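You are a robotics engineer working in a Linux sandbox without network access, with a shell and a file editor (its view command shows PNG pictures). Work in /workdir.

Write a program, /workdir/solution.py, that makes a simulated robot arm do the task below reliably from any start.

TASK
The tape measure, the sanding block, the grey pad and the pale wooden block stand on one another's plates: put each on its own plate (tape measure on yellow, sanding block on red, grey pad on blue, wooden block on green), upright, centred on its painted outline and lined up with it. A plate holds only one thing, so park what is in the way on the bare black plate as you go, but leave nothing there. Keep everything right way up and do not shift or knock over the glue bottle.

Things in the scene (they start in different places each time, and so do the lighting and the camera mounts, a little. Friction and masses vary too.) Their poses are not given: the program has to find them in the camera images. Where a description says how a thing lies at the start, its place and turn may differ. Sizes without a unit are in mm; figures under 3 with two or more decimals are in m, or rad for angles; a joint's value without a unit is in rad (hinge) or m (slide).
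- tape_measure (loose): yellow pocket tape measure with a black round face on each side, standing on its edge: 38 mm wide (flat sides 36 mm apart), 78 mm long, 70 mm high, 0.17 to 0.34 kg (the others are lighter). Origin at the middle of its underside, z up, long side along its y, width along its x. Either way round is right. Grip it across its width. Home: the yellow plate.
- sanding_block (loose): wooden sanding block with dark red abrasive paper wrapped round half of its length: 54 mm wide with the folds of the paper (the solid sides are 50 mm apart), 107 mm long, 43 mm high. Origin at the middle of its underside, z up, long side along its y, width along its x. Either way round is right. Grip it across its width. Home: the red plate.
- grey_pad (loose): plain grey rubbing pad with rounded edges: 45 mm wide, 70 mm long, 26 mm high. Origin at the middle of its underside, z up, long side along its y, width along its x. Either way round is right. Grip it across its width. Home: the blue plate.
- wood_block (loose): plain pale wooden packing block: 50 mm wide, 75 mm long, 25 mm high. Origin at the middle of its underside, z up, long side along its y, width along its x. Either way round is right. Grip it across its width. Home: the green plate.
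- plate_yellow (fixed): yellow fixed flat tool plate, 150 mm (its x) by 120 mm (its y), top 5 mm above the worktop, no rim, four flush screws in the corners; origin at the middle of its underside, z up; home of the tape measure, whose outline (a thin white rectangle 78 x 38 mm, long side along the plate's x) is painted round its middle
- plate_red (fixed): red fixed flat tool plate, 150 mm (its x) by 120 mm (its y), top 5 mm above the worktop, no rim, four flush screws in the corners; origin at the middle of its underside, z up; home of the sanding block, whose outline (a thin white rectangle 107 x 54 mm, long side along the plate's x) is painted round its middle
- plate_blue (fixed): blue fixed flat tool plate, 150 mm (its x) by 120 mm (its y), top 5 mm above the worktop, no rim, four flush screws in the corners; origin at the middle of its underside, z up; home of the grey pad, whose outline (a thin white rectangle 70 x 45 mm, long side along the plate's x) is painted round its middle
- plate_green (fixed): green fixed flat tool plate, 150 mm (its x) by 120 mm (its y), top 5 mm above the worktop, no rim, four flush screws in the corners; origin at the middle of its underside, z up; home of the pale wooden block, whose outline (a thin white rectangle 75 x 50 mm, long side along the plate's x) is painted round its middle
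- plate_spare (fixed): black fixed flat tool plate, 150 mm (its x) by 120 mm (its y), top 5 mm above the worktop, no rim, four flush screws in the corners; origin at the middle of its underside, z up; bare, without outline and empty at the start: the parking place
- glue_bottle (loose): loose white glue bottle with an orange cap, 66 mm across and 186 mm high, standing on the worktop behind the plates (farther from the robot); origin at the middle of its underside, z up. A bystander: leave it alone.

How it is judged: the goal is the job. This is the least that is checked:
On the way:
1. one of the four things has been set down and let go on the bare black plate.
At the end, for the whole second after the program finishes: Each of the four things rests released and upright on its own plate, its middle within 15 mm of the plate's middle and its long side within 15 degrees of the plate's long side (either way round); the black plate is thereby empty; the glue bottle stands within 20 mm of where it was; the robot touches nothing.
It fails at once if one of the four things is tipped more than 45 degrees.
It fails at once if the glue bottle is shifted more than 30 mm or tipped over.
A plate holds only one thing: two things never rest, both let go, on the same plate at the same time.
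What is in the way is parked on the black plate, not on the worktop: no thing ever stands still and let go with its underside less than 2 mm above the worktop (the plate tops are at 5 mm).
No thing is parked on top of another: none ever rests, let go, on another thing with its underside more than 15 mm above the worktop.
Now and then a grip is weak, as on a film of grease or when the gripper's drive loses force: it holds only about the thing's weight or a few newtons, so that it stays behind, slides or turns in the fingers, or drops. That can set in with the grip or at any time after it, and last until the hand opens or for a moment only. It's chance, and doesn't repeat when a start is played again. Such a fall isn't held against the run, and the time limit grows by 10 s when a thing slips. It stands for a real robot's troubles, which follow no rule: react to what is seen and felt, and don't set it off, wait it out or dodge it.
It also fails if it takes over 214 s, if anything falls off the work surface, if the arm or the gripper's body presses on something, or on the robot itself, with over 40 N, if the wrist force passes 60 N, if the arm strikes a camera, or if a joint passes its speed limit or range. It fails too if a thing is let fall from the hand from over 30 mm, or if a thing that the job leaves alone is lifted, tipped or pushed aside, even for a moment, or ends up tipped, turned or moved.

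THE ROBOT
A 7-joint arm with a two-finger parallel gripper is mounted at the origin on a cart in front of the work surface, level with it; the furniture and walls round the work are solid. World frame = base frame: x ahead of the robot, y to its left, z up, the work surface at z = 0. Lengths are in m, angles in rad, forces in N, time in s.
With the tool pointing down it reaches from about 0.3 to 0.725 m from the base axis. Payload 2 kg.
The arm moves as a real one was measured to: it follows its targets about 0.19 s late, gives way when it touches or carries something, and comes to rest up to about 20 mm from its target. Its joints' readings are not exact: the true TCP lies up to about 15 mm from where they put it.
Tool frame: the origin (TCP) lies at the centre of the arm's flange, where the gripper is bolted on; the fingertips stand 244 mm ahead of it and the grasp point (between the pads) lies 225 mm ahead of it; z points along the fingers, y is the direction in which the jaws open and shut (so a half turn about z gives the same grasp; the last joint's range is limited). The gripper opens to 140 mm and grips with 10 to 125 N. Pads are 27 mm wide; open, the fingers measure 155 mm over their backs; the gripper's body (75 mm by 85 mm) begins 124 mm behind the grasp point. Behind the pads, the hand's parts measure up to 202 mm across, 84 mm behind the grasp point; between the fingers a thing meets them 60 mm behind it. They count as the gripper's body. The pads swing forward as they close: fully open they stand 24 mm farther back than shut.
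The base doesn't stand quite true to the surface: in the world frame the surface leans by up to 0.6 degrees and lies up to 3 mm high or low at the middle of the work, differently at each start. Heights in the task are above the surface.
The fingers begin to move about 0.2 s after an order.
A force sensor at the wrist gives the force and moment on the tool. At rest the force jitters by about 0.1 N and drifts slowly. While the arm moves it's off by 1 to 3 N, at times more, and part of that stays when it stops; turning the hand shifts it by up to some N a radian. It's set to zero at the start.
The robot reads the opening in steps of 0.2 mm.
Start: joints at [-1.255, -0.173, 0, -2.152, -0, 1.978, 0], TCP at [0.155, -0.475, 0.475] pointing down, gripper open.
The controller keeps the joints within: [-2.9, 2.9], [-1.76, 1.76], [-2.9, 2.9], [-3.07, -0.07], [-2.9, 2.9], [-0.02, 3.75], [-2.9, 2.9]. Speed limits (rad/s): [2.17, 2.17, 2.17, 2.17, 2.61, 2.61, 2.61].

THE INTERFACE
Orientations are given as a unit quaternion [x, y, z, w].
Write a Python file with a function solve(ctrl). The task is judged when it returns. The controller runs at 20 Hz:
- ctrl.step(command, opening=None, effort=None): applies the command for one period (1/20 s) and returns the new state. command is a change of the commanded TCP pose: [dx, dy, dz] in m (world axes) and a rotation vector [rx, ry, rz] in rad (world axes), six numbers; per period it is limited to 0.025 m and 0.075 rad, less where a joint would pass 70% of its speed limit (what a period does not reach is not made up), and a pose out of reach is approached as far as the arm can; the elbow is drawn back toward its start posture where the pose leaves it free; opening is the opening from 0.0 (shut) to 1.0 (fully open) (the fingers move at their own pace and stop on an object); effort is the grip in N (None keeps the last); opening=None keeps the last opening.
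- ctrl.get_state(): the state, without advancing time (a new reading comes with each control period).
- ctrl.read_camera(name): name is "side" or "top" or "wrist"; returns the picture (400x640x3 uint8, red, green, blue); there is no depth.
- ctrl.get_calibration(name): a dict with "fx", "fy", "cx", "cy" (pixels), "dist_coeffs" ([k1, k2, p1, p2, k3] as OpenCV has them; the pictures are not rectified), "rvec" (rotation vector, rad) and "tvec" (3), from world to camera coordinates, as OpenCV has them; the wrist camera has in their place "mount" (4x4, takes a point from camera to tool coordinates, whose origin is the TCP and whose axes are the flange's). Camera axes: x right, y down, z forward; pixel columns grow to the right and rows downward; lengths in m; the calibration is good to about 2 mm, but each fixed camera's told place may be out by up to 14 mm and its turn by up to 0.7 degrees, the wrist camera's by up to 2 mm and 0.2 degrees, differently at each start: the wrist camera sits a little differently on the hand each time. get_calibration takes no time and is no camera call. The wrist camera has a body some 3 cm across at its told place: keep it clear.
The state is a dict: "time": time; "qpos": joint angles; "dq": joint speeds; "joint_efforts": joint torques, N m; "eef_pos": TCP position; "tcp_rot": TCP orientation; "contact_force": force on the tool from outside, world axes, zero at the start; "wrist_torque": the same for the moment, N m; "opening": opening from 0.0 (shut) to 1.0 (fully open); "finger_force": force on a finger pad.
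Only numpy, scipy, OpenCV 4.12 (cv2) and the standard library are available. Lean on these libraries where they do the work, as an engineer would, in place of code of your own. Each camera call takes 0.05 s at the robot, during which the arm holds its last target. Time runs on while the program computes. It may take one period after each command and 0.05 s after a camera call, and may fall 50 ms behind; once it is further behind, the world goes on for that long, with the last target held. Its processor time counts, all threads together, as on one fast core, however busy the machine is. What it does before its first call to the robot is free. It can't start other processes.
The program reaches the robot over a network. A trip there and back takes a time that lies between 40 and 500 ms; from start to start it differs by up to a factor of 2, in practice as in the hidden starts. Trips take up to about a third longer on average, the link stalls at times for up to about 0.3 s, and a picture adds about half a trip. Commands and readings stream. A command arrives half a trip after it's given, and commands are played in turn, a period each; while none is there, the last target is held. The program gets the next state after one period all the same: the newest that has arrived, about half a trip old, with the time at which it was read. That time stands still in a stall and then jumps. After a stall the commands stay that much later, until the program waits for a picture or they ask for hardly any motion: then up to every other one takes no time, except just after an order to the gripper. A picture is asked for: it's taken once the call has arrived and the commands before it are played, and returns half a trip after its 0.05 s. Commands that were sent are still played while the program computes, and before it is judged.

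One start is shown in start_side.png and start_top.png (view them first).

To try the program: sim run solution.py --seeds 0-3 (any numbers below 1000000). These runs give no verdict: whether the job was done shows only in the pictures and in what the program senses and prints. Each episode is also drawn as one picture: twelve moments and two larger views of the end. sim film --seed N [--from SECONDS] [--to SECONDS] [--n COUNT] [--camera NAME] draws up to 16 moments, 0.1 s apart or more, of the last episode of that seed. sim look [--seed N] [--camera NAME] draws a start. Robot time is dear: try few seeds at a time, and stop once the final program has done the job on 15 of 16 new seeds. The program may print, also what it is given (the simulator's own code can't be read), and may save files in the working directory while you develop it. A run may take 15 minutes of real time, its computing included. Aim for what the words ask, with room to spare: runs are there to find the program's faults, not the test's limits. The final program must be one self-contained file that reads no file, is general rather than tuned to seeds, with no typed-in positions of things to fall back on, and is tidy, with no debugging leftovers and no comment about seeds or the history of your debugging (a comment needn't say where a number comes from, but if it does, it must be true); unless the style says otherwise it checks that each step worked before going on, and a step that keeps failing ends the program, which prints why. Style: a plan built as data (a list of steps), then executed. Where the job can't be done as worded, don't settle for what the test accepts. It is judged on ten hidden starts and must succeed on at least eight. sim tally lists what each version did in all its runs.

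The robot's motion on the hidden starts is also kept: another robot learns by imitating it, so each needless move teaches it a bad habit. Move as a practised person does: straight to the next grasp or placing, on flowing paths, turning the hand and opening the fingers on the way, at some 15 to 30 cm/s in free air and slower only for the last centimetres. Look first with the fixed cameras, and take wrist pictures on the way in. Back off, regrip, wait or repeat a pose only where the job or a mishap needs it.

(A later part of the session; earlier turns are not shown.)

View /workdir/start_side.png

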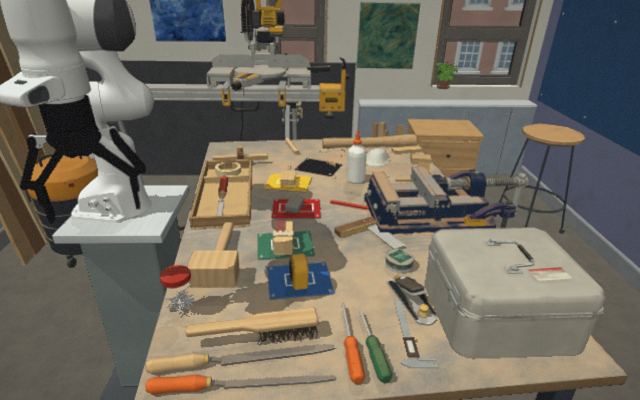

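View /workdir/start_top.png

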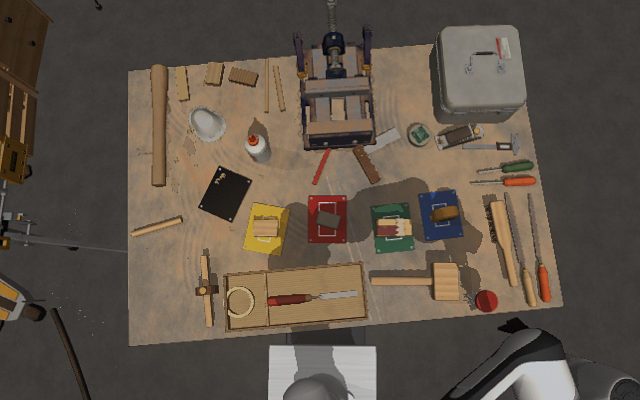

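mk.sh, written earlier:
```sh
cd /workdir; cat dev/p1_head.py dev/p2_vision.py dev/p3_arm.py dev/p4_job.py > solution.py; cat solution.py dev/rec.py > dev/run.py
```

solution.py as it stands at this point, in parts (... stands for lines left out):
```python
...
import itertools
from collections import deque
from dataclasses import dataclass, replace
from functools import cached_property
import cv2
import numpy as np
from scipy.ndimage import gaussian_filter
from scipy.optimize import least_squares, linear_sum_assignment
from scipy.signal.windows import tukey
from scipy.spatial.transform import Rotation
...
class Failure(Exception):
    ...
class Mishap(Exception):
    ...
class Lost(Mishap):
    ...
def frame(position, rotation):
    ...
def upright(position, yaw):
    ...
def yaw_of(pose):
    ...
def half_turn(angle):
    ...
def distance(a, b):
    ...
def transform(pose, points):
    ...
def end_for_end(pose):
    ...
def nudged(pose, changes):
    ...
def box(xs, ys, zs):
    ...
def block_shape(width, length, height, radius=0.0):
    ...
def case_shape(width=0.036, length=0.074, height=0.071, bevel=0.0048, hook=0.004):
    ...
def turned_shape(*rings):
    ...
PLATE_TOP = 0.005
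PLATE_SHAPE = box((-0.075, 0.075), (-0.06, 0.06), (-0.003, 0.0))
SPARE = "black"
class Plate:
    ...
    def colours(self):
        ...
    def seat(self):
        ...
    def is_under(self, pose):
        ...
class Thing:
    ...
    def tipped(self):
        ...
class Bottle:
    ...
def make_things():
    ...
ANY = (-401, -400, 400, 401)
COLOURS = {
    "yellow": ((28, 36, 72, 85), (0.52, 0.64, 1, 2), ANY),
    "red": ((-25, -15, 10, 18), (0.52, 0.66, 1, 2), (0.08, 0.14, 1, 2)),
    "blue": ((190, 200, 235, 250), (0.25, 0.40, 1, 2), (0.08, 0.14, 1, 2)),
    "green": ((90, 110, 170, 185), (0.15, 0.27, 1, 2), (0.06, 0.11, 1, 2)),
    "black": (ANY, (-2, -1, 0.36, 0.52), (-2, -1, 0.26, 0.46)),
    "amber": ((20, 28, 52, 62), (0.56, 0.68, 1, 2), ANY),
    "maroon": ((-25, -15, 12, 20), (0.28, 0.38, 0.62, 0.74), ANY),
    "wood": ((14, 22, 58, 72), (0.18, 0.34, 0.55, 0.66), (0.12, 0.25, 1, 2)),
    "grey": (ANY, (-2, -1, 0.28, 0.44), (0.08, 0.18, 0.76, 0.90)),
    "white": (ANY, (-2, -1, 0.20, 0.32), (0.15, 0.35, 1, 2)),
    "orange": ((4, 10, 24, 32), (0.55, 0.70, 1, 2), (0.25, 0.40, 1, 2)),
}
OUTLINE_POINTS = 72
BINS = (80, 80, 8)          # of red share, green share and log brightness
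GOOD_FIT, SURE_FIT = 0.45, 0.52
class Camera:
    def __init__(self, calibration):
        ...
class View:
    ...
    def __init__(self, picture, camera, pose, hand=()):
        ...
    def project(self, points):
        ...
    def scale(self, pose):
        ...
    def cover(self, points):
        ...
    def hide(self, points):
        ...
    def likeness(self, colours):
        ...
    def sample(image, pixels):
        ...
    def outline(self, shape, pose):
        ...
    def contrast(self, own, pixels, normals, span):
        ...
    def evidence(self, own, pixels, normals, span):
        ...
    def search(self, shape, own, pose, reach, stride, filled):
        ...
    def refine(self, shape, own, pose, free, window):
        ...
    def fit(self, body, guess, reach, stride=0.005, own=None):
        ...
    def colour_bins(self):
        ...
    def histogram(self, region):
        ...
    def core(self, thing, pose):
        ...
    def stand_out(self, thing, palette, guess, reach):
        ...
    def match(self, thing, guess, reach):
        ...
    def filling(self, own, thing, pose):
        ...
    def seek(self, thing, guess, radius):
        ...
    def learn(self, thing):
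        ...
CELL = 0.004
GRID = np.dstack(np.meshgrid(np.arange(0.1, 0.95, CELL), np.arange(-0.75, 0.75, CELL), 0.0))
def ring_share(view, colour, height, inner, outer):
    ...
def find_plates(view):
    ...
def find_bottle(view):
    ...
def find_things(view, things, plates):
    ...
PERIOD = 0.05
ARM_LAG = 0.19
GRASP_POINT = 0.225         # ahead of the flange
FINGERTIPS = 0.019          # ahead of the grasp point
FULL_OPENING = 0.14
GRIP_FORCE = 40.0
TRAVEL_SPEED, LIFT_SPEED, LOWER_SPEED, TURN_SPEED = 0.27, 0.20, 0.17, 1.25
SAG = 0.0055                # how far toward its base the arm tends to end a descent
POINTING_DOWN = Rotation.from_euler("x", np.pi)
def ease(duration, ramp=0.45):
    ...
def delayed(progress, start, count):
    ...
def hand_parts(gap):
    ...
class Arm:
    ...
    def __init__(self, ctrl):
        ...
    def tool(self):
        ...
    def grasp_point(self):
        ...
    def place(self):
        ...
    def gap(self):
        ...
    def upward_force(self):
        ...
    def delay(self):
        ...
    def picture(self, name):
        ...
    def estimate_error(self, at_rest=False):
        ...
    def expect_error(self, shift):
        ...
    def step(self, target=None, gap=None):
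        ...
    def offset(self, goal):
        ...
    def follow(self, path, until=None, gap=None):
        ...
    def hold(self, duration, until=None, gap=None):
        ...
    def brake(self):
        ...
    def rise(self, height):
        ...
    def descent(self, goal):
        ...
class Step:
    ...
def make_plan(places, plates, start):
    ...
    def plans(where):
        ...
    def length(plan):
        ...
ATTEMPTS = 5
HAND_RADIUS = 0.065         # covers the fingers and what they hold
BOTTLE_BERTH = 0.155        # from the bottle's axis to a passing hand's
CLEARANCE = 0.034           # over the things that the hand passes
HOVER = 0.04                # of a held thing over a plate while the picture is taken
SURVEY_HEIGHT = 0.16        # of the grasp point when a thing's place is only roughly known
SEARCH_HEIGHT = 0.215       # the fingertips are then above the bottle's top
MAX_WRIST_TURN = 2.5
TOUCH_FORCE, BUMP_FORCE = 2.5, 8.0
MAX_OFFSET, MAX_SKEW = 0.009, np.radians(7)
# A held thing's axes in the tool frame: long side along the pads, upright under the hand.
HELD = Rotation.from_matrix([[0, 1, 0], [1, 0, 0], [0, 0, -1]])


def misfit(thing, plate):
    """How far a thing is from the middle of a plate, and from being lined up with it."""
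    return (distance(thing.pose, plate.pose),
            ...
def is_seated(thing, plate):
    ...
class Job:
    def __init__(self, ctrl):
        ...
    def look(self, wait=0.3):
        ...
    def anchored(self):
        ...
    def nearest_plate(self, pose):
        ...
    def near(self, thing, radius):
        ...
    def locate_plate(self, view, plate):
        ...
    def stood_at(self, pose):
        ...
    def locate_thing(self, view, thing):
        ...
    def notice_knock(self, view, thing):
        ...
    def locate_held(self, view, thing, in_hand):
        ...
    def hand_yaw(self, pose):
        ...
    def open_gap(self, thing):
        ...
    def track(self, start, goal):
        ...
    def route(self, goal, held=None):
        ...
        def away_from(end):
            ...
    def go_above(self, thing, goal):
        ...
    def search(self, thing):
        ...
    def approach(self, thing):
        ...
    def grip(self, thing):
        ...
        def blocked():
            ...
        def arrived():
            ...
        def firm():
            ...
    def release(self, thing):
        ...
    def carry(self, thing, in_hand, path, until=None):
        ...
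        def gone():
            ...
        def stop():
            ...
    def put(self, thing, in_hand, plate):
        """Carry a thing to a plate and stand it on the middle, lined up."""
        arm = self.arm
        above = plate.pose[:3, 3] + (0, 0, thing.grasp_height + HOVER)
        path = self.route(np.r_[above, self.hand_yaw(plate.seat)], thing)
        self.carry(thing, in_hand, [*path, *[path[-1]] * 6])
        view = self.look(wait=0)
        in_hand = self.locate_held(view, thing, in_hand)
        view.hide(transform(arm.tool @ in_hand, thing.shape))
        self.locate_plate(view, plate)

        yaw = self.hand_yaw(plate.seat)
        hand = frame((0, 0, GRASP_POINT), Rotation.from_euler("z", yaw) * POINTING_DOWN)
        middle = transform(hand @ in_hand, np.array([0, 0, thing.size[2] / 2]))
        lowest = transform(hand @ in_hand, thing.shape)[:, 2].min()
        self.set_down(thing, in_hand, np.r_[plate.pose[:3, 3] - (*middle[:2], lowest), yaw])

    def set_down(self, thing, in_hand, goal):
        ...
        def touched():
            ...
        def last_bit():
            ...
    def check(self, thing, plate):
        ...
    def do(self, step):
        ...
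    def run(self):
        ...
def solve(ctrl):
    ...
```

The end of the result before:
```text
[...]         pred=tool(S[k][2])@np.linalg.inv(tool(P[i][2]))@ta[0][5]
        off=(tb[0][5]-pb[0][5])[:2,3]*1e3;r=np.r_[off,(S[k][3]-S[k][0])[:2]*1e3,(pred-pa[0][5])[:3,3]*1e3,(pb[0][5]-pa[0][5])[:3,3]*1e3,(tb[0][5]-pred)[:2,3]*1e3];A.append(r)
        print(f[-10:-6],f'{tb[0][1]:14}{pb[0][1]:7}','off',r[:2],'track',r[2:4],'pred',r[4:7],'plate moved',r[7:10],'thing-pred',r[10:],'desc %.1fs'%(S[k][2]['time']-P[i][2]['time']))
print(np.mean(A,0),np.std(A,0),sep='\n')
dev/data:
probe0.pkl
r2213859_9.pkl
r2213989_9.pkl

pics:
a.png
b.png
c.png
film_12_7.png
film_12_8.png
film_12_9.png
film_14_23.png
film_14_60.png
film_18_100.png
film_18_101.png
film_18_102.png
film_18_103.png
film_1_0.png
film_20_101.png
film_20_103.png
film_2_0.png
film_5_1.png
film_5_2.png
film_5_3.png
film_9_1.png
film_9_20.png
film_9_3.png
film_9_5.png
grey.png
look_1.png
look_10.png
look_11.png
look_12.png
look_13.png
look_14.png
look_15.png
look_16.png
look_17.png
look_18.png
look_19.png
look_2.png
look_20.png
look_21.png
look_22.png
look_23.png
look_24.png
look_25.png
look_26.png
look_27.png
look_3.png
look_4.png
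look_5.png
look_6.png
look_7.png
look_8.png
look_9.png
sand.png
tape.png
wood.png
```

```bash
cd /workdir && python - <<'E'
p='dev/p4_job.py';s=open(p).read()
s=s.replace('''MAX_OFFSET, MAX_SKEW = 0.009, np.radians(7)
''','''OVERREACH = 0.003           # how far beyond its aim, seen from the base, a thing tends to land
MAX_OFFSET, MAX_SKEW = 0.010, np.radians(7)
''')
s=s.replace('''        self.set_down(thing, in_hand, np.r_[plate.pose[:3, 3] - (*middle[:2], lowest), yaw])
''','''        aim = plate.pose[:3, 3] * (1 - OVERREACH / np.linalg.norm(plate.pose[:3, 3]))
        self.set_down(thing, in_hand, np.r_[aim - (*middle[:2], lowest), yaw])
''')
open(p,'w').write(s)
E
sh dev/mk.sh; awk 'length>100' solution.py; sim run solution.py --seeds 104-107
```

```text
seed 104: ran (50.33 s, 1.27 s of it while the program computed)
  peaks (forces smoothed over 0.04 s; joint_speed as a share of its limit): {'wrist_N': 8.02, 'joint_speed': 0.59}
  printed:
    the sanding block stands on the black plate, 6.5 mm and 0.5 degrees off
    the wooden block stands on the green plate, 2.6 mm and 0.3 degrees off
    the tape measure stands on the yellow plate, 3.0 mm and 1.3 degrees off
    the grey pad stands on the blue plate, 5.7 mm and 0.4 degrees off
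    the sanding block stands on the red plate, 2.8 mm and 0.0 degrees off
    done: all four things are on their own plates
seed 105: ran (58.95 s, 1.08 s of it while the program computed)
  peaks (forces smoothed over 0.04 s; joint_speed as a share of its limit): {'wrist_N': 8.17, 'joint_speed': 0.55}
  printed:
    the tape measure stands on the black plate, 1.9 mm and 2.7 degrees off
    the wooden block stands on the green plate, 1.3 mm and 0.5 degrees off
    the tape measure stands on the yellow plate, 4.4 mm and 1.0 degrees off
    the sanding block stands on the black plate, 2.4 mm and 0.6 degrees off
    the grey pad stands on the blue plate, 2.9 mm and 0.2 degrees off
    the sanding block stands on the red plate, 6.7 mm and 0.6 degrees off
    done: all four things are on their own plates
seed 106: ran (59.48 s, 1.34 s of it while the program computed)
  peaks (forces smoothed over 0.04 s; joint_speed as a share of its limit): {'wrist_N': 11.14, 'joint_speed': 0.54}
  printed:
    the wooden block stands on the black plate, 2.8 mm and 1.3 degrees off
    the sanding block stands on the red plate, 2.0 mm and 0.5 degrees off
    the wooden block stands on the green plate, 5.3 mm and 0.4 degrees off
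    the tape measure stands on the black plate, 1.9 mm and 1.8 degrees off
    the grey pad stands on the blue plate, 3.9 mm and 0.0 degrees off
    the tape measure stands on the yellow plate, 2.2 mm and 0.9 degrees off
    done: all four things are on their own plates
seed 107: ran (58.17 s, 1.34 s of it while the program computed)
  peaks (forces smoothed over 0.04 s; joint_speed as a share of its limit): {'wrist_N': 8.3, 'joint_speed': 0.57}
  printed:
    the grey pad stands on the black plate, 4.1 mm and 0.4 degrees off
    the sanding block stands on the red plate, 4.9 mm and 0.8 degrees off
    the grey pad stands on the blue plate, 6.3 mm and 0.2 degrees off
    the tape measure stands on the black plate, 1.8 mm and 0.4 degrees off
    the wooden block stands on the green plate, 3.3 mm and 0.0 degrees off
    the tape measure stands on the yellow plate, 2.5 mm and 0.7 degrees off
    done: all four things are on their own plates
seed 104 drawn, picture: /workdir/pics/film_24_104.png
seed 105 drawn, picture: /workdir/pics/film_24_105.png
seed 106 drawn, picture: /workdir/pics/film_24_106.png
seed 107 drawn, picture: /workdir/pics/film_24_107.png
4 run
```

View /workdir/pics/film_24_105.png

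```bash
cd /workdir && sim run solution.py --seeds 108-111
```

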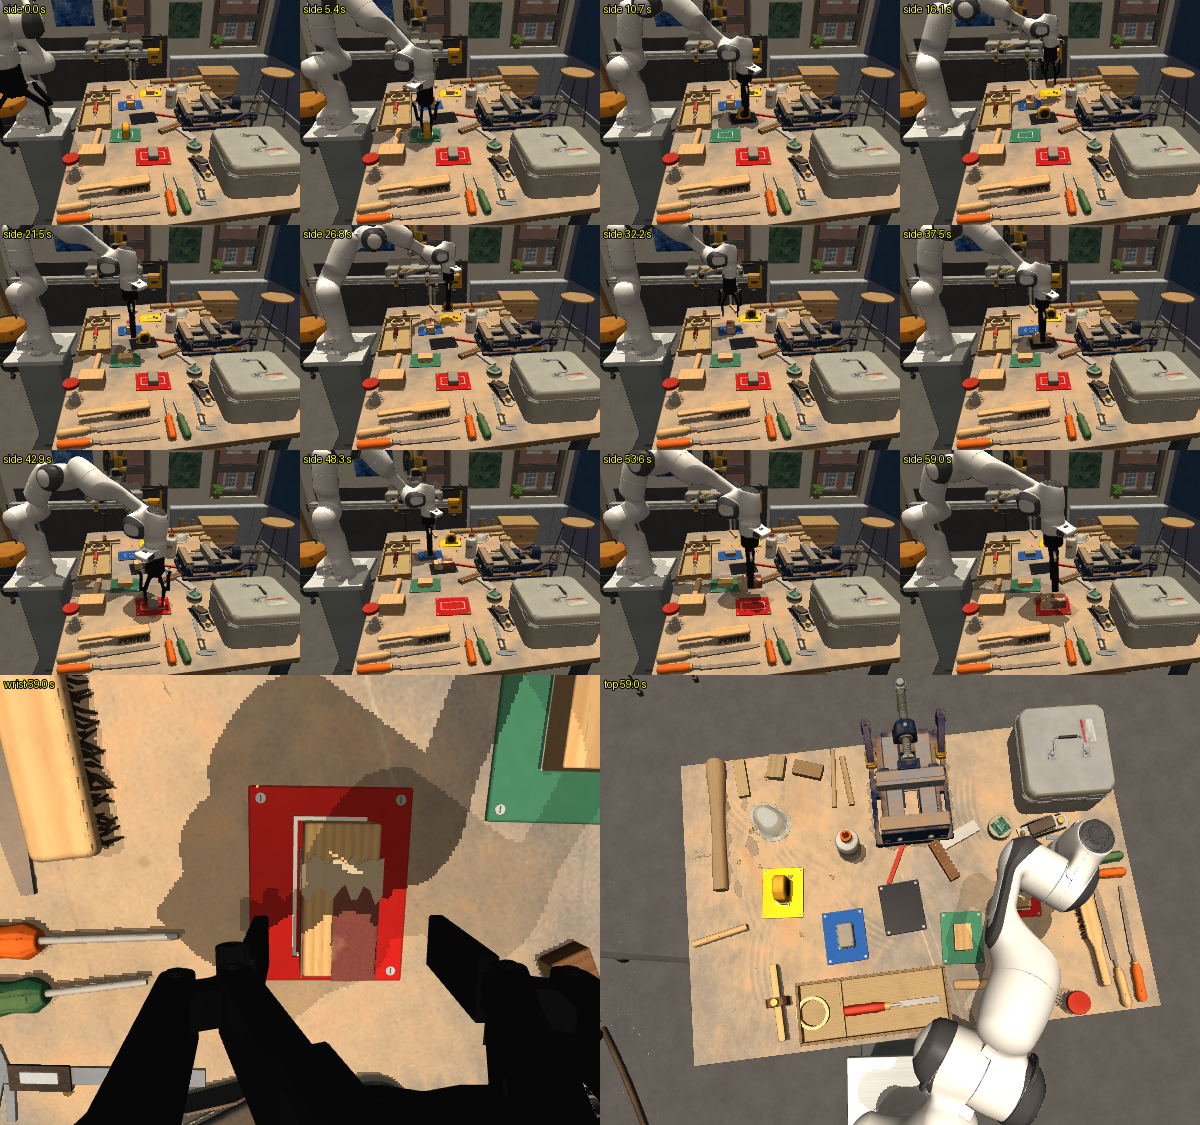

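```text
seed 108: ran (62.13 s, 1.97 s of it while the program computed)
  peaks (forces smoothed over 0.04 s; joint_speed as a share of its limit): {'wrist_N': 8.55, 'joint_speed': 0.64}
  printed:
    the tape measure stands on the black plate, 21.6 mm and 4.4 degrees off
    the grey pad has shifted in the fingers
    the grey pad stands on the blue plate, 6.0 mm and 0.6 degrees off
    the sanding block was not seen standing on the red plate
    the sanding block stands on the red plate, 2.9 mm and 0.7 degrees off
    the wooden block stands on the green plate, 0.6 mm and 0.6 degrees off
    the tape measure stands on the yellow plate, 4.9 mm and 1.4 degrees off
    done: all four things are on their own plates
seed 109: ran (59.58 s, 1.68 s of it while the program computed)
  peaks (forces smoothed over 0.04 s; joint_speed as a share of its limit): {'wrist_N': 10.38, 'joint_speed': 0.62}
  printed:
    the sanding block stands on the black plate, 3.2 mm and 0.6 degrees off
    the grey pad stands on the blue plate, 2.4 mm and 0.2 degrees off
    the tape measure stands on the yellow plate, 0.2 mm and 2.1 degrees off
    the wooden block slipped out of the fingers
    the wooden block stands on the green plate, 1.5 mm and 0.1 degrees off
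    the sanding block stands on the red plate, 2.1 mm and 0.8 degrees off
    done: all four things are on their own plates
seed 110: ran (51.21 s, 0.62 s of it while the program computed)
  peaks (forces smoothed over 0.04 s; joint_speed as a share of its limit): {'wrist_N': 9.15, 'joint_speed': 0.6}
  printed:
    the sanding block stands on the black plate, 1.3 mm and 0.2 degrees off
    the wooden block stands on the green plate, 1.7 mm and 0.2 degrees off
    the tape measure stands on the yellow plate, 2.3 mm and 0.6 degrees off
    the grey pad stands on the blue plate, 1.1 mm and 0.3 degrees off
    the sanding block stands on the red plate, 3.0 mm and 1.6 degrees off
    done: all four things are on their own plates
seed 111: ran (60.23 s, 0.88 s of it while the program computed)
  peaks (forces smoothed over 0.04 s; joint_speed as a share of its limit): {'wrist_N': 7.54, 'joint_speed': 0.56}
  printed:
    the sanding block stands on the black plate, 3.9 mm and 0.0 degrees off
    the wooden block stands on the green plate, 5.1 mm and 0.6 degrees off
    the sanding block stands on the red plate, 3.4 mm and 0.3 degrees off
    the grey pad stands on the black plate, 1.5 mm and 1.1 degrees off
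    the tape measure stands on the yellow plate, 7.0 mm and 4.1 degrees off
    the grey pad stands on the blue plate, 1.3 mm and 0.3 degrees off
    done: all four things are on their own plates
seed 108 drawn, picture: /workdir/pics/film_28_108.png
seed 109 drawn, picture: /workdir/pics/film_28_109.png
seed 110 drawn, picture: /workdir/pics/film_28_110.png
seed 111 drawn, picture: /workdir/pics/film_28_111.png
4 run
```

View /workdir/pics/film_28_108.png

```bash
cd /workdir && cat dev/p1_head.py dev/p2_vision.py; cat dev/view.py dev/rec.py
```

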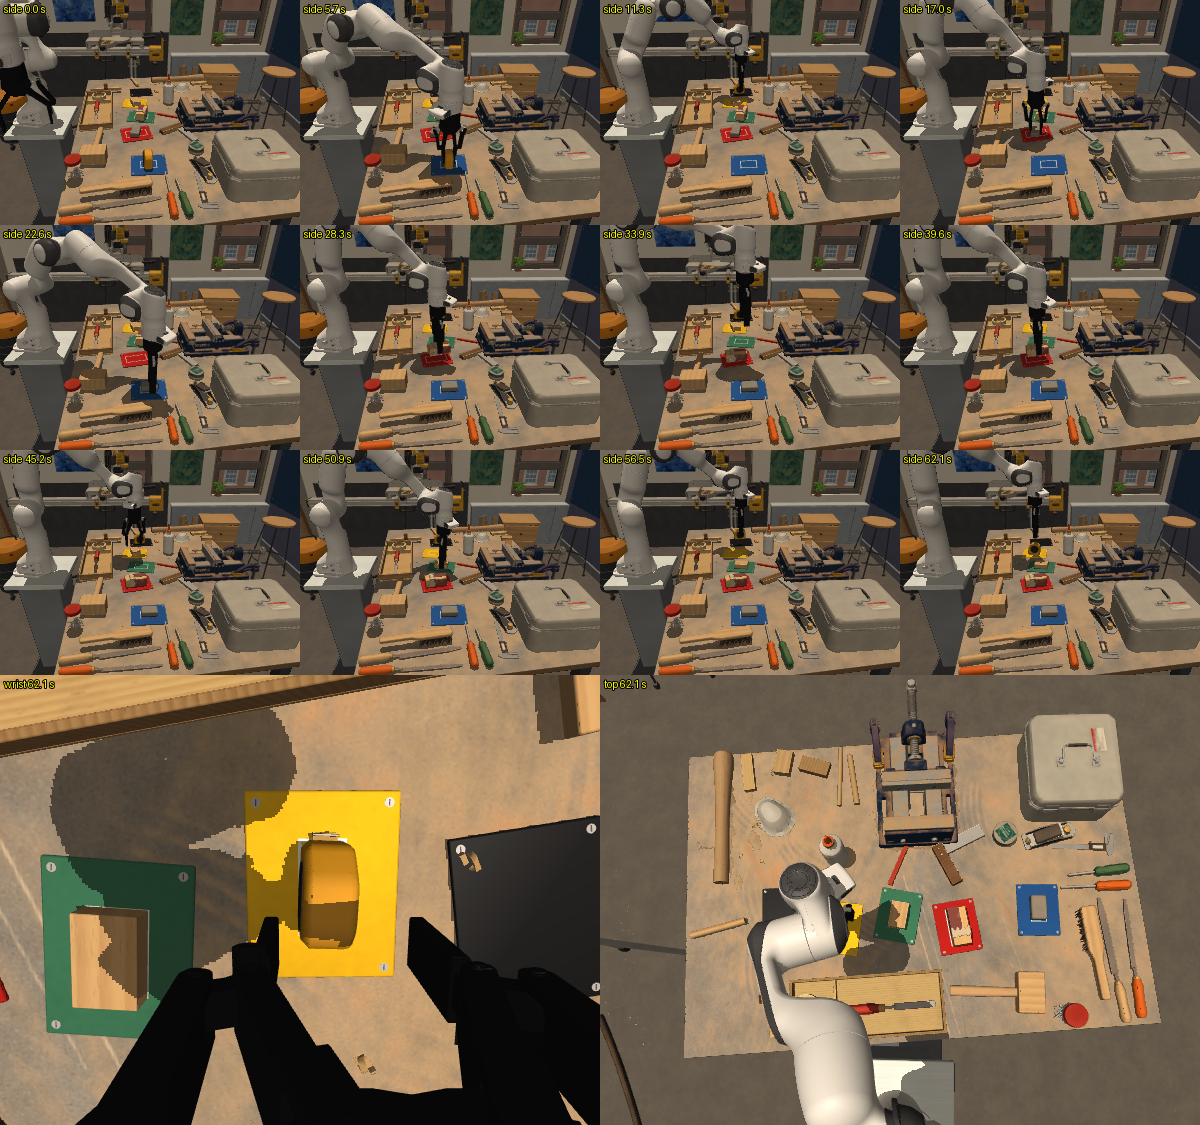

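```text
"""Put four things back on their own plates, parking on the black plate as needed.

The top camera finds the plates and the things, and a plan (a list of steps) is built from
that. Each step is then carried out with a wrist picture on the way in, and is checked.
Poses are 4x4 matrices in the frame of the arm's readings; units are m, rad, N and s.
"""
import itertools
from collections import deque
from dataclasses import dataclass, replace
from functools import cached_property

import cv2
import numpy as np
from scipy.ndimage import gaussian_filter
from scipy.optimize import least_squares, linear_sum_assignment
from scipy.signal.windows import tukey
from scipy.spatial.transform import Rotation

cv2.setNumThreads(1)


class Failure(Exception):
    """The job cannot go on."""


class Mishap(Exception):
    """An attempt at a step went wrong; the step may be tried again."""


class Lost(Mishap):
    """A mishap after which the thing has to be searched for."""


# ---------------------------------------------------------------- geometry

def frame(position, rotation):
    pose = np.eye(4)
    pose[:3, :3] = rotation.as_matrix()
    pose[:3, 3] = position
    return pose


def upright(position, yaw):
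    return frame(position, Rotation.from_euler("z", yaw))


def yaw_of(pose):
    return np.arctan2(pose[1, 0], pose[0, 0])


def half_turn(angle):
    """The angle folded into +-90 degrees, for what is the same either way round."""
    return (angle + np.pi / 2) % np.pi - np.pi / 2


def distance(a, b):
    """The level distance between two poses."""
    return np.linalg.norm(a[:2, 3] - b[:2, 3])


def transform(pose, points):
    return points @ pose[:3, :3].T + pose[:3, 3]


def end_for_end(pose):
    return pose @ upright((0, 0, 0), np.pi)


def nudged(pose, changes):
    """The poses made by rows of (shift, rotation vector) in the pose's own axes."""
    changes = np.atleast_2d(changes)
    local = np.tile(np.eye(4), (len(changes), 1, 1))
    local[:, :3, :3] = Rotation.from_rotvec(changes[:, 3:]).as_matrix()
    local[:, :3, 3] = changes[:, :3]
    return pose @ local


def box(xs, ys, zs):
    return np.array(list(itertools.product(xs, ys, zs)), float)


def block_shape(width, length, height, radius=0.0):
    """Points whose convex hull is a block with rounded edges, standing on the origin."""
    ball = box(*[(-1, 0, 1)] * 3)
    ball = ball[ball.any(axis=1)]
    ball *= radius / np.linalg.norm(ball, axis=1, keepdims=True)
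    x, y = width / 2 - radius, length / 2 - radius
    core = box((-x, x), (-y, y), (radius, height - radius))
    return np.unique((core[:, None] + ball).reshape(-1, 3), axis=0)


def case_shape(width=0.036, length=0.074, height=0.071, bevel=0.0048, hook=0.004):
    """Points whose convex hull is the tape measure's case: a disc on its edge, square at the
    foot and roundest above the hook, which sticks out at +y."""
    turn = np.linspace(0, 2 * np.pi, 32, endpoint=False)
    cos, sin = np.cos(turn), np.sin(turn)
    roundness = np.where(sin <= 0, 0.33, np.where(cos > 0, 1.1, 0.7))
    y, z = (np.sign(c) * np.abs(c) ** roundness for c in (cos, sin))
    rings = [(width / 2 - bevel, 0.0), (width / 2, bevel)]
    return np.vstack([np.c_[np.full(len(y), side * x), y * (length / 2 - inset) - hook / 2,
                            z * (height / 2 - inset) + height / 2]
                      for x, inset in rings for side in (-1, 1)])


def turned_shape(*rings):
    """Points whose convex hull is a round body with these (radius, height) rings."""
    turn = np.linspace(0, 2 * np.pi, 20, endpoint=False)
    return np.vstack([np.c_[radius * np.cos(turn), radius * np.sin(turn), np.full(len(turn), z)]
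                      for radius, z in rings])


# ---------------------------------------------------------------- the scene

PLATE_TOP = 0.005
PLATE_SHAPE = box((-0.075, 0.075), (-0.06, 0.06), (-0.003, 0.0))
SPARE = "black"


@dataclass(eq=False)
class Plate:
    name: str
    pose: np.ndarray = None     # middle of its top face, x along its long side
    seen_close: bool = False    # whether the pose comes from the wrist camera
    shape = PLATE_SHAPE

    @property
    def colours(self):
        return (self.name,)

    @property
    def seat(self):
        """The pose of a thing that stands centred and lined up on this plate."""
        return self.pose @ upright((0, 0, 0), np.pi / 2)

    def is_under(self, pose):
        local = transform(np.linalg.inv(self.pose), pose[:3, 3])
        return bool(np.all(np.abs(local[:2]) < self.shape.max(axis=0)[:2]))


@dataclass(eq=False)
class Thing:
    name: str
    home: str
    size: tuple                 # width between the gripped sides, length, height
    shape: np.ndarray
    colours: tuple              # the first one tells it from the other things
    grasp_height: float         # of the grasp point above its underside
    ends_differ: bool = False
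    pose: np.ndarray = None     # middle of its underside, y along its long side
    palette: np.ndarray = None  # histogram of its colours, learnt from wrist pictures

    def tipped(self):
        """Copies of it as it would lie on either side or either end."""
        for axis, angle in itertools.product("xy", (np.pi / 2, -np.pi / 2)):
            shape = Rotation.from_euler(axis, angle).apply(self.shape)
            low, high = shape.min(axis=0), shape.max(axis=0)
            yield replace(self, shape=shape - np.r_[(low + high)[:2] / 2, low[2]])


@dataclass
class Bottle:
    pose: np.ndarray = None
    shape = turned_shape((0.033, 0.0), (0.033, 0.125), (0.016, 0.16))
    colours = ("white", "orange")


def make_things():
    tape, sander = (0.036, 0.078, 0.070), (0.050, 0.107, 0.043)
    pad, wood = (0.045, 0.070, 0.026), (0.050, 0.075, 0.025)
    return [
        Thing("tape measure", "yellow", tape, case_shape(), ("amber", "black"), 0.042,
              ends_differ=True),
        Thing("sanding block", "red", sander, block_shape(0.051, 0.107, 0.042),
              ("maroon", "wood"), 0.030),
        Thing("grey pad", "blue", pad, block_shape(*pad, 0.005), ("grey",), 0.026),
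        Thing("wooden block", "green", wood, block_shape(*wood), ("wood",), 0.025),
    ]


# ---------------------------------------------------------------- vision

# Hue (degrees), saturation and value (0..1) as (none below, full from, full to, none above).
ANY = (-401, -400, 400, 401)
COLOURS = {
    "yellow": ((28, 36, 72, 85), (0.52, 0.64, 1, 2), ANY),
    "red": ((-25, -15, 10, 18), (0.52, 0.66, 1, 2), (0.08, 0.14, 1, 2)),
    "blue": ((190, 200, 235, 250), (0.25, 0.40, 1, 2), (0.08, 0.14, 1, 2)),
    "green": ((90, 110, 170, 185), (0.15, 0.27, 1, 2), (0.06, 0.11, 1, 2)),
    "black": (ANY, (-2, -1, 0.36, 0.52), (-2, -1, 0.26, 0.46)),
    "amber": ((20, 28, 52, 62), (0.56, 0.68, 1, 2), ANY),
    "maroon": ((-25, -15, 12, 20), (0.28, 0.38, 0.62, 0.74), ANY),
    "wood": ((14, 22, 58, 72), (0.18, 0.34, 0.55, 0.66), (0.12, 0.25, 1, 2)),
    "grey": (ANY, (-2, -1, 0.28, 0.44), (0.08, 0.18, 0.76, 0.90)),
    "white": (ANY, (-2, -1, 0.20, 0.32), (0.15, 0.35, 1, 2)),
    "orange": ((4, 10, 24, 32), (0.55, 0.70, 1, 2), (0.25, 0.40, 1, 2)),
}
OUTLINE_POINTS = 72
BINS = (80, 80, 8)          # of red share, green share and log brightness
GOOD_FIT, SURE_FIT = 0.45, 0.52


class Camera:
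    def __init__(self, calibration):
        c = calibration
        self.matrix = np.array([[c["fx"], 0, c["cx"]], [0, c["fy"], c["cy"]], [0, 0, 1]])
        self.maps = cv2.initUndistortRectifyMap(self.matrix, np.asarray(c["dist_coeffs"]), None,
                                                self.matrix, (640, 400), cv2.CV_16SC2)
        if "mount" in c:
            self.pose = np.asarray(c["mount"])      # in the tool frame
        else:
            self.pose = np.linalg.inv(frame(c["tvec"], Rotation.from_rotvec(c["rvec"])))


class View:
    """An undistorted picture, and the fitting of known shapes to the edges in it."""

    def __init__(self, picture, camera, pose, hand=()):
        self.picture = cv2.remap(picture, *camera.maps, cv2.INTER_LINEAR,
                                 borderMode=cv2.BORDER_REPLICATE)
        self.projection = camera.matrix @ np.linalg.inv(pose)[:3]
        self.origin = pose[:3, 3]
        self.focal = camera.matrix[0, 0]
        smooth = cv2.GaussianBlur(self.picture, (0, 0), 0.7)
        self.hsv = cv2.split(cv2.cvtColor(smooth, cv2.COLOR_RGB2HSV))
        # Chromaticity and a little log brightness, so that shadows make only weak edges.
        red, green, blue = cv2.split(smooth.astype(np.float32) + 10)
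        total = red + green + blue
        self.features = cv2.merge([red / total, green / total, blue / total,
                                   0.12 * cv2.log(total)])
        self.visible = np.ones(picture.shape[:2], np.float32)
        for points in hand:
            self.hide(points)
        dark = cv2.dilate((self.hsv[2] < 75).astype(np.uint8), np.ones((7, 7)))
        self.visible[dark == 0] = 1     # the hand is black

    def project(self, points):
        pixels = transform(self.projection, points)
        return pixels[..., :2] / pixels[..., 2:]

    def scale(self, pose):
        """Pixels per metre at this pose."""
        return self.focal / np.linalg.norm(pose[:3, 3] - self.origin)

    def cover(self, points):
        """A mask of the part of the picture covered by the hull of these points."""
        hull = cv2.convexHull(self.project(points).round().astype(np.int32))
        return cv2.fillConvexPoly(np.zeros(self.visible.shape, np.uint8), hull, 1)

    def hide(self, points):
        self.visible[self.cover(points) > 0] = 0

    def likeness(self, colours):
        """How well (0..1) each pixel matches one of the named colours."""
        levels = np.arange(256)
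        scales = ((levels * 2 + 60) % 360 - 60, levels / 255, levels / 255)
        maps = []
        for colour in colours:
            h, s, v = (cv2.LUT(channel, np.interp(scale, band, (0, 1, 1, 0)).astype(np.float32))
                       for channel, scale, band in zip(self.hsv, scales, COLOURS[colour]))
            maps.append(h * s * v)
        return np.maximum.reduce(maps)

    @staticmethod
    def sample(image, pixels):
        return cv2.remap(image, pixels.astype(np.float32), None, cv2.INTER_LINEAR)

    def outline(self, shape, pose):
        """Evenly spread points of the shape on its silhouette, and their outward normals."""
        pixels = self.project(transform(pose, shape))
        hull = cv2.convexHull(pixels.astype(np.float32), returnPoints=False).ravel()
        hull = np.r_[hull, hull[0]]
        sides = np.diff(pixels[hull], axis=0)
        lengths = np.linalg.norm(sides, axis=1)
        run = np.r_[0, np.cumsum(lengths)]
        at = (np.arange(OUTLINE_POINTS) + 0.5) * run[-1] / OUTLINE_POINTS
        points = np.column_stack([np.interp(at, run, c) for c in shape[hull].T])
        side = np.searchsorted(run, at) - 1
        return points, sides[side, ::-1] * (1, -1) / lengths[side, None]

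    def contrast(self, own, pixels, normals, span):
        inner, outer = pixels - span * normals, pixels + span * normals
        jump = self.sample(self.features, inner) - self.sample(self.features, outer)
        drop = np.maximum(self.sample(own, inner) - self.sample(own, outer), 0)
        return np.sqrt(np.einsum("...i,...i", jump, jump) + (0.1 * drop) ** 2)

    def evidence(self, own, pixels, normals, span):
        """How much (0..1) each place looks like an edge with the colours `own` inside it."""
        contrast = self.contrast(own, pixels, normals, span)
        inside = self.sample(own, pixels - (span + 1) * normals)
        outside = self.sample(own, pixels + (span + 1) * normals)
        return (contrast / (contrast + 0.05) * (0.1 + 0.9 * inside) * (1 - 0.6 * outside)
                * self.sample(self.visible, pixels))

    def search(self, shape, own, pose, reach, stride, filled):
        """The best pose on a grid, within `reach` of `pose` along and about its own axes.

        `filled` is the weight given to the inside of the silhouette having the right colours."""
        counts = np.ceil(np.asarray(reach) / np.repeat((stride, 0.12), 3) - 1e-9).astype(int)
        axes = [np.linspace(-r, r, 2 * n + 1) for r, n in zip(reach, counts)]
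        shifts = box(*axes[:3]) @ pose[:3, :3].T @ self.projection[:, :3].T
        span = max(1.0, 0.7 * stride * self.scale(pose))
        best = (-1.0, None)
        for turn in box(*axes[3:]):
            turned = nudged(pose, np.r_[0, 0, 0, turn])[0]
            points, normals = self.outline(shape, turned)
            pixels = (transform(self.projection, transform(turned, points))
                      + shifts[:, None]).astype(np.float32)
            pixels = pixels[..., :2] / pixels[..., 2:]
            within = 0.6 * pixels[:, ::4] + 0.4 * pixels.mean(axis=1, keepdims=True)
            scores = (self.evidence(own, pixels, normals.astype(np.float32), span).mean(axis=1)
                      + filled * self.sample(own, within).mean(axis=1))
            if scores.max() > best[0]:
                best = (scores.max(), np.r_[box(*axes[:3])[scores.argmax()], turn])
        return nudged(pose, best[1])[0]

    def refine(self, shape, own, pose, free, window):
        """Pull the silhouette onto edges up to `window` pixels away.

        Returns the pose and the share of the silhouette in sight that lies on an edge."""
        points, normals = self.outline(shape, pose)
        pixels = self.project(transform(pose, points))
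        offsets = np.arange(-window, window + 0.1, 0.25)
        trial = pixels + offsets[:, None, None] * normals
        evidence = self.evidence(own, trial, normals, 1.5)
        peak = (evidence * self.contrast(own, trial, normals, 1.0)).argmax(axis=0)
        weight = evidence[peak, np.arange(len(peak))]
        in_sight = self.sample(self.visible, trial).min(axis=0) > 0.5
        if in_sight.sum() < OUTLINE_POINTS / 6:
            return pose, 0.0
        # One unit of the fit's parameters is 1 mm or 0.01 rad.
        units = np.diag(np.repeat((0.001, 0.01), 3))[free]
        slopes = np.column_stack([
            ((self.project(transform(moved, points)) - pixels) * normals).sum(axis=1)
            for moved in nudged(pose, units)])
        rows = np.vstack([slopes * (weight * in_sight)[:, None], 0.03 * np.eye(len(units))])
        wanted = np.r_[offsets[peak] * weight * in_sight, np.zeros(len(units))]
        change = least_squares(lambda x: rows @ x - wanted, np.zeros(len(units)),
                               lambda x: rows.copy(), loss="cauchy", f_scale=0.6, max_nfev=12).x
        leeway = max(2.0, 0.002 * self.scale(pose))
        on_edge = (np.abs(slopes @ change - offsets[peak]) < leeway) & (weight > 0.12)
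        return nudged(pose, change @ units)[0], on_edge[in_sight].mean()

    def fit(self, body, guess, reach, stride=0.005, own=None):
        """Find a body near `guess`. Returns its pose and the fit's quality (0..1).

        `reach` says how far off the guess may be, along and about the body's own axes."""
        own = self.likeness(body.colours) if own is None else own
        pose = self.search(body.shape, own, guess, reach, stride, 0.3 * isinstance(body, Thing))
        for slack in (stride, 0.0035):
            pose, quality = self.refine(body.shape, own, pose, np.flatnonzero(reach),
                                        max(2.0, slack * self.scale(pose)))
        return pose, quality

    @cached_property
    def colour_bins(self):
        red, green, _, light = cv2.split(self.features)
        levels = (red * 100 - 5, green * 100 - 5, light * 22 - 11)
        return np.ravel_multi_index([level.astype(np.intp) for level in levels], BINS, mode="clip")

    def histogram(self, region):
        counts = np.bincount(self.colour_bins[region & (self.visible > 0)], minlength=np.prod(BINS))
        return gaussian_filter(counts.reshape(BINS) / max(counts.sum(), 1), (0.8, 0.8, 0.7)).ravel()

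    def core(self, thing, pose):
        """A mask of the pixels that lie well inside a thing's silhouette."""
        return cv2.erode(self.cover(transform(pose, thing.shape)), np.ones((9, 9))) > 0

    def stand_out(self, thing, palette, guess, reach):
        """How much (0..1) each pixel belongs to the palette rather than to the surroundings."""
        away = cv2.distanceTransform(1 - self.cover(transform(guess, thing.shape)), cv2.DIST_L2, 3)
        around = self.histogram((away > 1) & (away < (max(reach[:3]) + 0.015) * self.scale(guess)))
        doubt = 0.002
        return ((palette[self.colour_bins] + doubt * self.likeness(thing.colours))
                / (palette + around + doubt)[self.colour_bins]).astype(np.float32)

    def match(self, thing, guess, reach):
        """Like fit for a good guess, but telling the thing from its surroundings by the colours
        both are seen to have, which also works where they are much alike."""
        palette = self.histogram(self.core(thing, guess))
        if thing.palette is not None:
            palette = (palette + thing.palette) / 2
        own = self.stand_out(thing, palette, guess, reach)
        pose, quality = self.fit(thing, guess, reach, 0.004, own)
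        if thing.ends_differ:
            other_pose, other_quality = self.fit(thing, end_for_end(guess), reach, 0.004, own)
            if other_quality > quality + 0.04:
                pose, quality = other_pose, other_quality
        return pose, min(quality, self.filling(own, thing, pose))

    def filling(self, own, thing, pose):
        """The most that a fit is worth, going by how much of its inside has the right colours."""
        core = self.core(thing, pose)
        return 1.6 * (own[core] * self.visible[core]).mean() if core.any() else 0.0

    def seek(self, thing, guess, radius):
        """Find a thing standing any way round within `radius` of the guess, by the colours it
        was seen to have or by those it is known to have. Returns its pose and the quality."""
        reach = (radius, radius, 0, 0, 0, np.pi / 2)
        maps = [self.likeness(thing.colours)]
        if thing.palette is not None:
            maps.append(self.stand_out(thing, thing.palette, guess, reach))
        found = []
        for own in maps:
            rough, _ = self.fit(thing, guess, reach, 0.004, own)
            pose, quality = self.match(thing, rough, (0.008, 0.008, 0, 0, 0, 0.06))
            found.append((pose, min(quality, self.filling(np.max(maps, axis=0), thing, pose))))
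        return max(found, key=lambda result: result[1])

    def learn(self, thing):
        """Add the colours that a thing shows here to its palette."""
        seen = self.histogram(self.core(thing, thing.pose))
        thing.palette = seen if thing.palette is None else (2 * thing.palette + seen) / 3


CELL = 0.004
GRID = np.dstack(np.meshgrid(np.arange(0.1, 0.95, CELL), np.arange(-0.75, 0.75, CELL), 0.0))


def ring_share(view, colour, height, inner, outer):
    """For each grid point, how much of a level ring round it at this height has the colour."""
    axis = np.arange(-round(outer / CELL), round(outer / CELL) + 1) * CELL
    radius = np.hypot(*np.meshgrid(axis, axis))
    ring = ((radius >= inner) & (radius <= outer)).astype(np.float32)
    likeness = view.sample(view.likeness((colour,)), view.project(GRID + (0, 0, height)))
    return cv2.filter2D(likeness, -1, ring / ring.sum())


def find_plates(view):
    """The five plates in a top view: the likeliest patch of each colour within reach."""
    x, y = GRID[..., 0], GRID[..., 1]
    reachable = (np.hypot(x, y) > 0.3) & (np.hypot(x, y) < 0.76) & (x > 0.25)
    plates = {}
    for name in ("yellow", "red", "blue", "green", SPARE):
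        response = (ring_share(view, name, PLATE_TOP, 0.035, 0.07)
                    - ring_share(view, name, PLATE_TOP, 0.095, 0.12))
        middle = GRID.reshape(-1, 3)[(response * reachable).argmax()] + (0, 0, PLATE_TOP)
        plate = plates[name] = Plate(name)
        plate.pose, quality = view.fit(plate, upright(middle, 0),
                                       (0.024, 0.024, 0, 0, 0, np.pi / 2), 0.006)
        if quality < GOOD_FIT:
            raise Failure(f"the {name} plate was not found")
    return plates


def find_bottle(view):
    """The glue bottle in a top view: an orange cap on white shoulders."""
    response = (ring_share(view, "orange", 0.165, 0.0, 0.012)
                * ring_share(view, "white", 0.13, 0.018, 0.03))
    bottle = Bottle()
    bottle.pose, quality = view.fit(bottle, upright(GRID.reshape(-1, 3)[response.argmax()], 0),
                                    (0.01, 0.01, 0, 0, 0, 0))
    if quality < GOOD_FIT / 2:
        raise Failure("the glue bottle was not found")
    return bottle


def find_things(view, things, plates):
    """Locate the things in a top view. Returns the plate on which each one stands."""
    taken = [plate for plate in plates.values() if plate.name != SPARE]
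    patch = box(np.linspace(-0.03, 0.03, 15), np.linspace(-0.045, 0.045, 21), (0.03,))
    bare = [view.likeness(plate.colours) for plate in taken]
    shares = np.zeros((len(things), len(taken)))
    for i, thing in enumerate(things):
        likeness = view.likeness(thing.colours[:1])
        for j, plate in enumerate(taken):
            if plate.name != thing.home:
                pixels = view.project(transform(plate.pose, patch))[None]
                shares[i, j] = view.sample(likeness * (1 - bare[j]), pixels).mean()
    places = {}
    for i, j in zip(*linear_sum_assignment(np.sqrt(shares), maximize=True)):
        thing, plate = things[i], taken[j]
        thing.pose, quality = view.fit(thing, plate.pose, (0.03, 0.03, 0, 0, 0, np.pi / 2))
        if quality < GOOD_FIT:
            raise Failure(f"the {thing.name} was not found")
        places[thing] = plate
    return places


import pickle,sys,glob,os
exec(open('solution.py').read())
np.set_printoptions(precision=1,suppress=True,linewidth=200)
f=sys.argv[1];L=pickle.load(open(f,'rb'));cam=Camera(L['cal']['wrist'])
lo,hi=(int(sys.argv[2]),int(sys.argv[3])) if len(sys.argv)>2 else (0,99)
sh={t.name:t.shape for t in make_things()};o=[]
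for i,(n,im,st,k) in enumerate(L['pics']):
    if n!='wrist' or not lo<=i<hi: continue
    p=None
    for (j,name,g,r,a,pose,q,t,(cp,occ)) in L['fits']:
        if j!=i: continue
        v=View(im,cam,cp,occ)
        if p is None: p=v.picture.copy()
        px=v.project(transform(pose,sh.get(name,PLATE_SHAPE)))
        cv2.polylines(p,[cv2.convexHull((px*16).astype(np.int32))],True,(255,0,255),1,cv2.LINE_AA,4)
        d=np.linalg.inv(g)@pose
        print(i,round(st['time'],1),f'{name:14}',pose[:3,3]*1e3,round(np.degrees(half_turn(yaw_of(pose))),1),'d',d[:3,3]*1e3,np.degrees(Rotation.from_matrix(d[:3,:3]).as_rotvec()),'q%.2f t%.3f'%(q,t))
    if p is None: p=im.copy()
    p=p[20:380,160:560,::-1].copy();cv2.putText(p,str(i),(5,20),0,.7,(255,255,255),2);o.append(p)
while len(o)%5:o.append(o[0]*0)
cv2.imwrite('pics/a.png',np.vstack([np.hstack(o[i:i+5]) for i in range(0,len(o),5)]))


# ======== development recorder
import pickle as _pk, time as _t, os as _os, traceback as _tb
_solve=solve
def solve(ctrl):
    L=dict(steps=[],pics=[],fits=[],cal={n:ctrl.get_calibration(n) for n in('top','wrist','side')},msgs=[])
    st=Arm.step;pc=Arm.picture;ft=View.fit;mt=View.match;vi=View.__init__
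    def step(s,*a,**k):
        st(s,*a,**k);L['steps'].append((s.target.copy(),s.error.copy(),s.state,s.place))
    def picture(s,n):
        im=pc(s,n);L['pics'].append((n,im,s.state,len(L['steps'])));return im
    def init(s,p,c,pose,occ=()):
        vi(s,p,c,pose,occ);s._a=(pose,occ);s._i=len(L['pics'])-1
    def fit(s,b,g,r,*a,**k):
        g=g.copy();t=_t.process_time();o=ft(s,b,g,r,*a,**k)
        L['fits'].append((s._i,getattr(b,'name','bottle'),g,r,a[:1],o[0].copy(),o[1],_t.process_time()-t,s._a));return o
    def match(s,*a):
        n=len(L['fits']);o=mt(s,*a);f=L['fits'][n];L['fits'][n:]=[f[:5]+(o[0].copy(),o[1])+f[7:]];return o
    View.match=match;Arm.step=step;Arm.picture=picture;View.fit=fit;View.__init__=init
    import builtins
    def pr(*a):
        t=L['steps'][-1][2]['time'] if L['steps'] else 0
        L['msgs'].append((t,str(a)));builtins.print(f'{t:.1f}',*a)
    globals()['print']=pr
    try: _solve(ctrl)
    except Exception: builtins.print(_tb.format_exc())
    finally:
        Arm.step=st;Arm.picture=pc;View.fit=ft;View.__init__=vi;View.match=mt
        name=f'/workdir/dev/data/r{int(_t.time()*10)%10**7}_{int(L["cal"]["top"]["fx"]*100)%1000}.pkl'
        _pk.dump(L,open(name,'wb'));builtins.print(name)
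```

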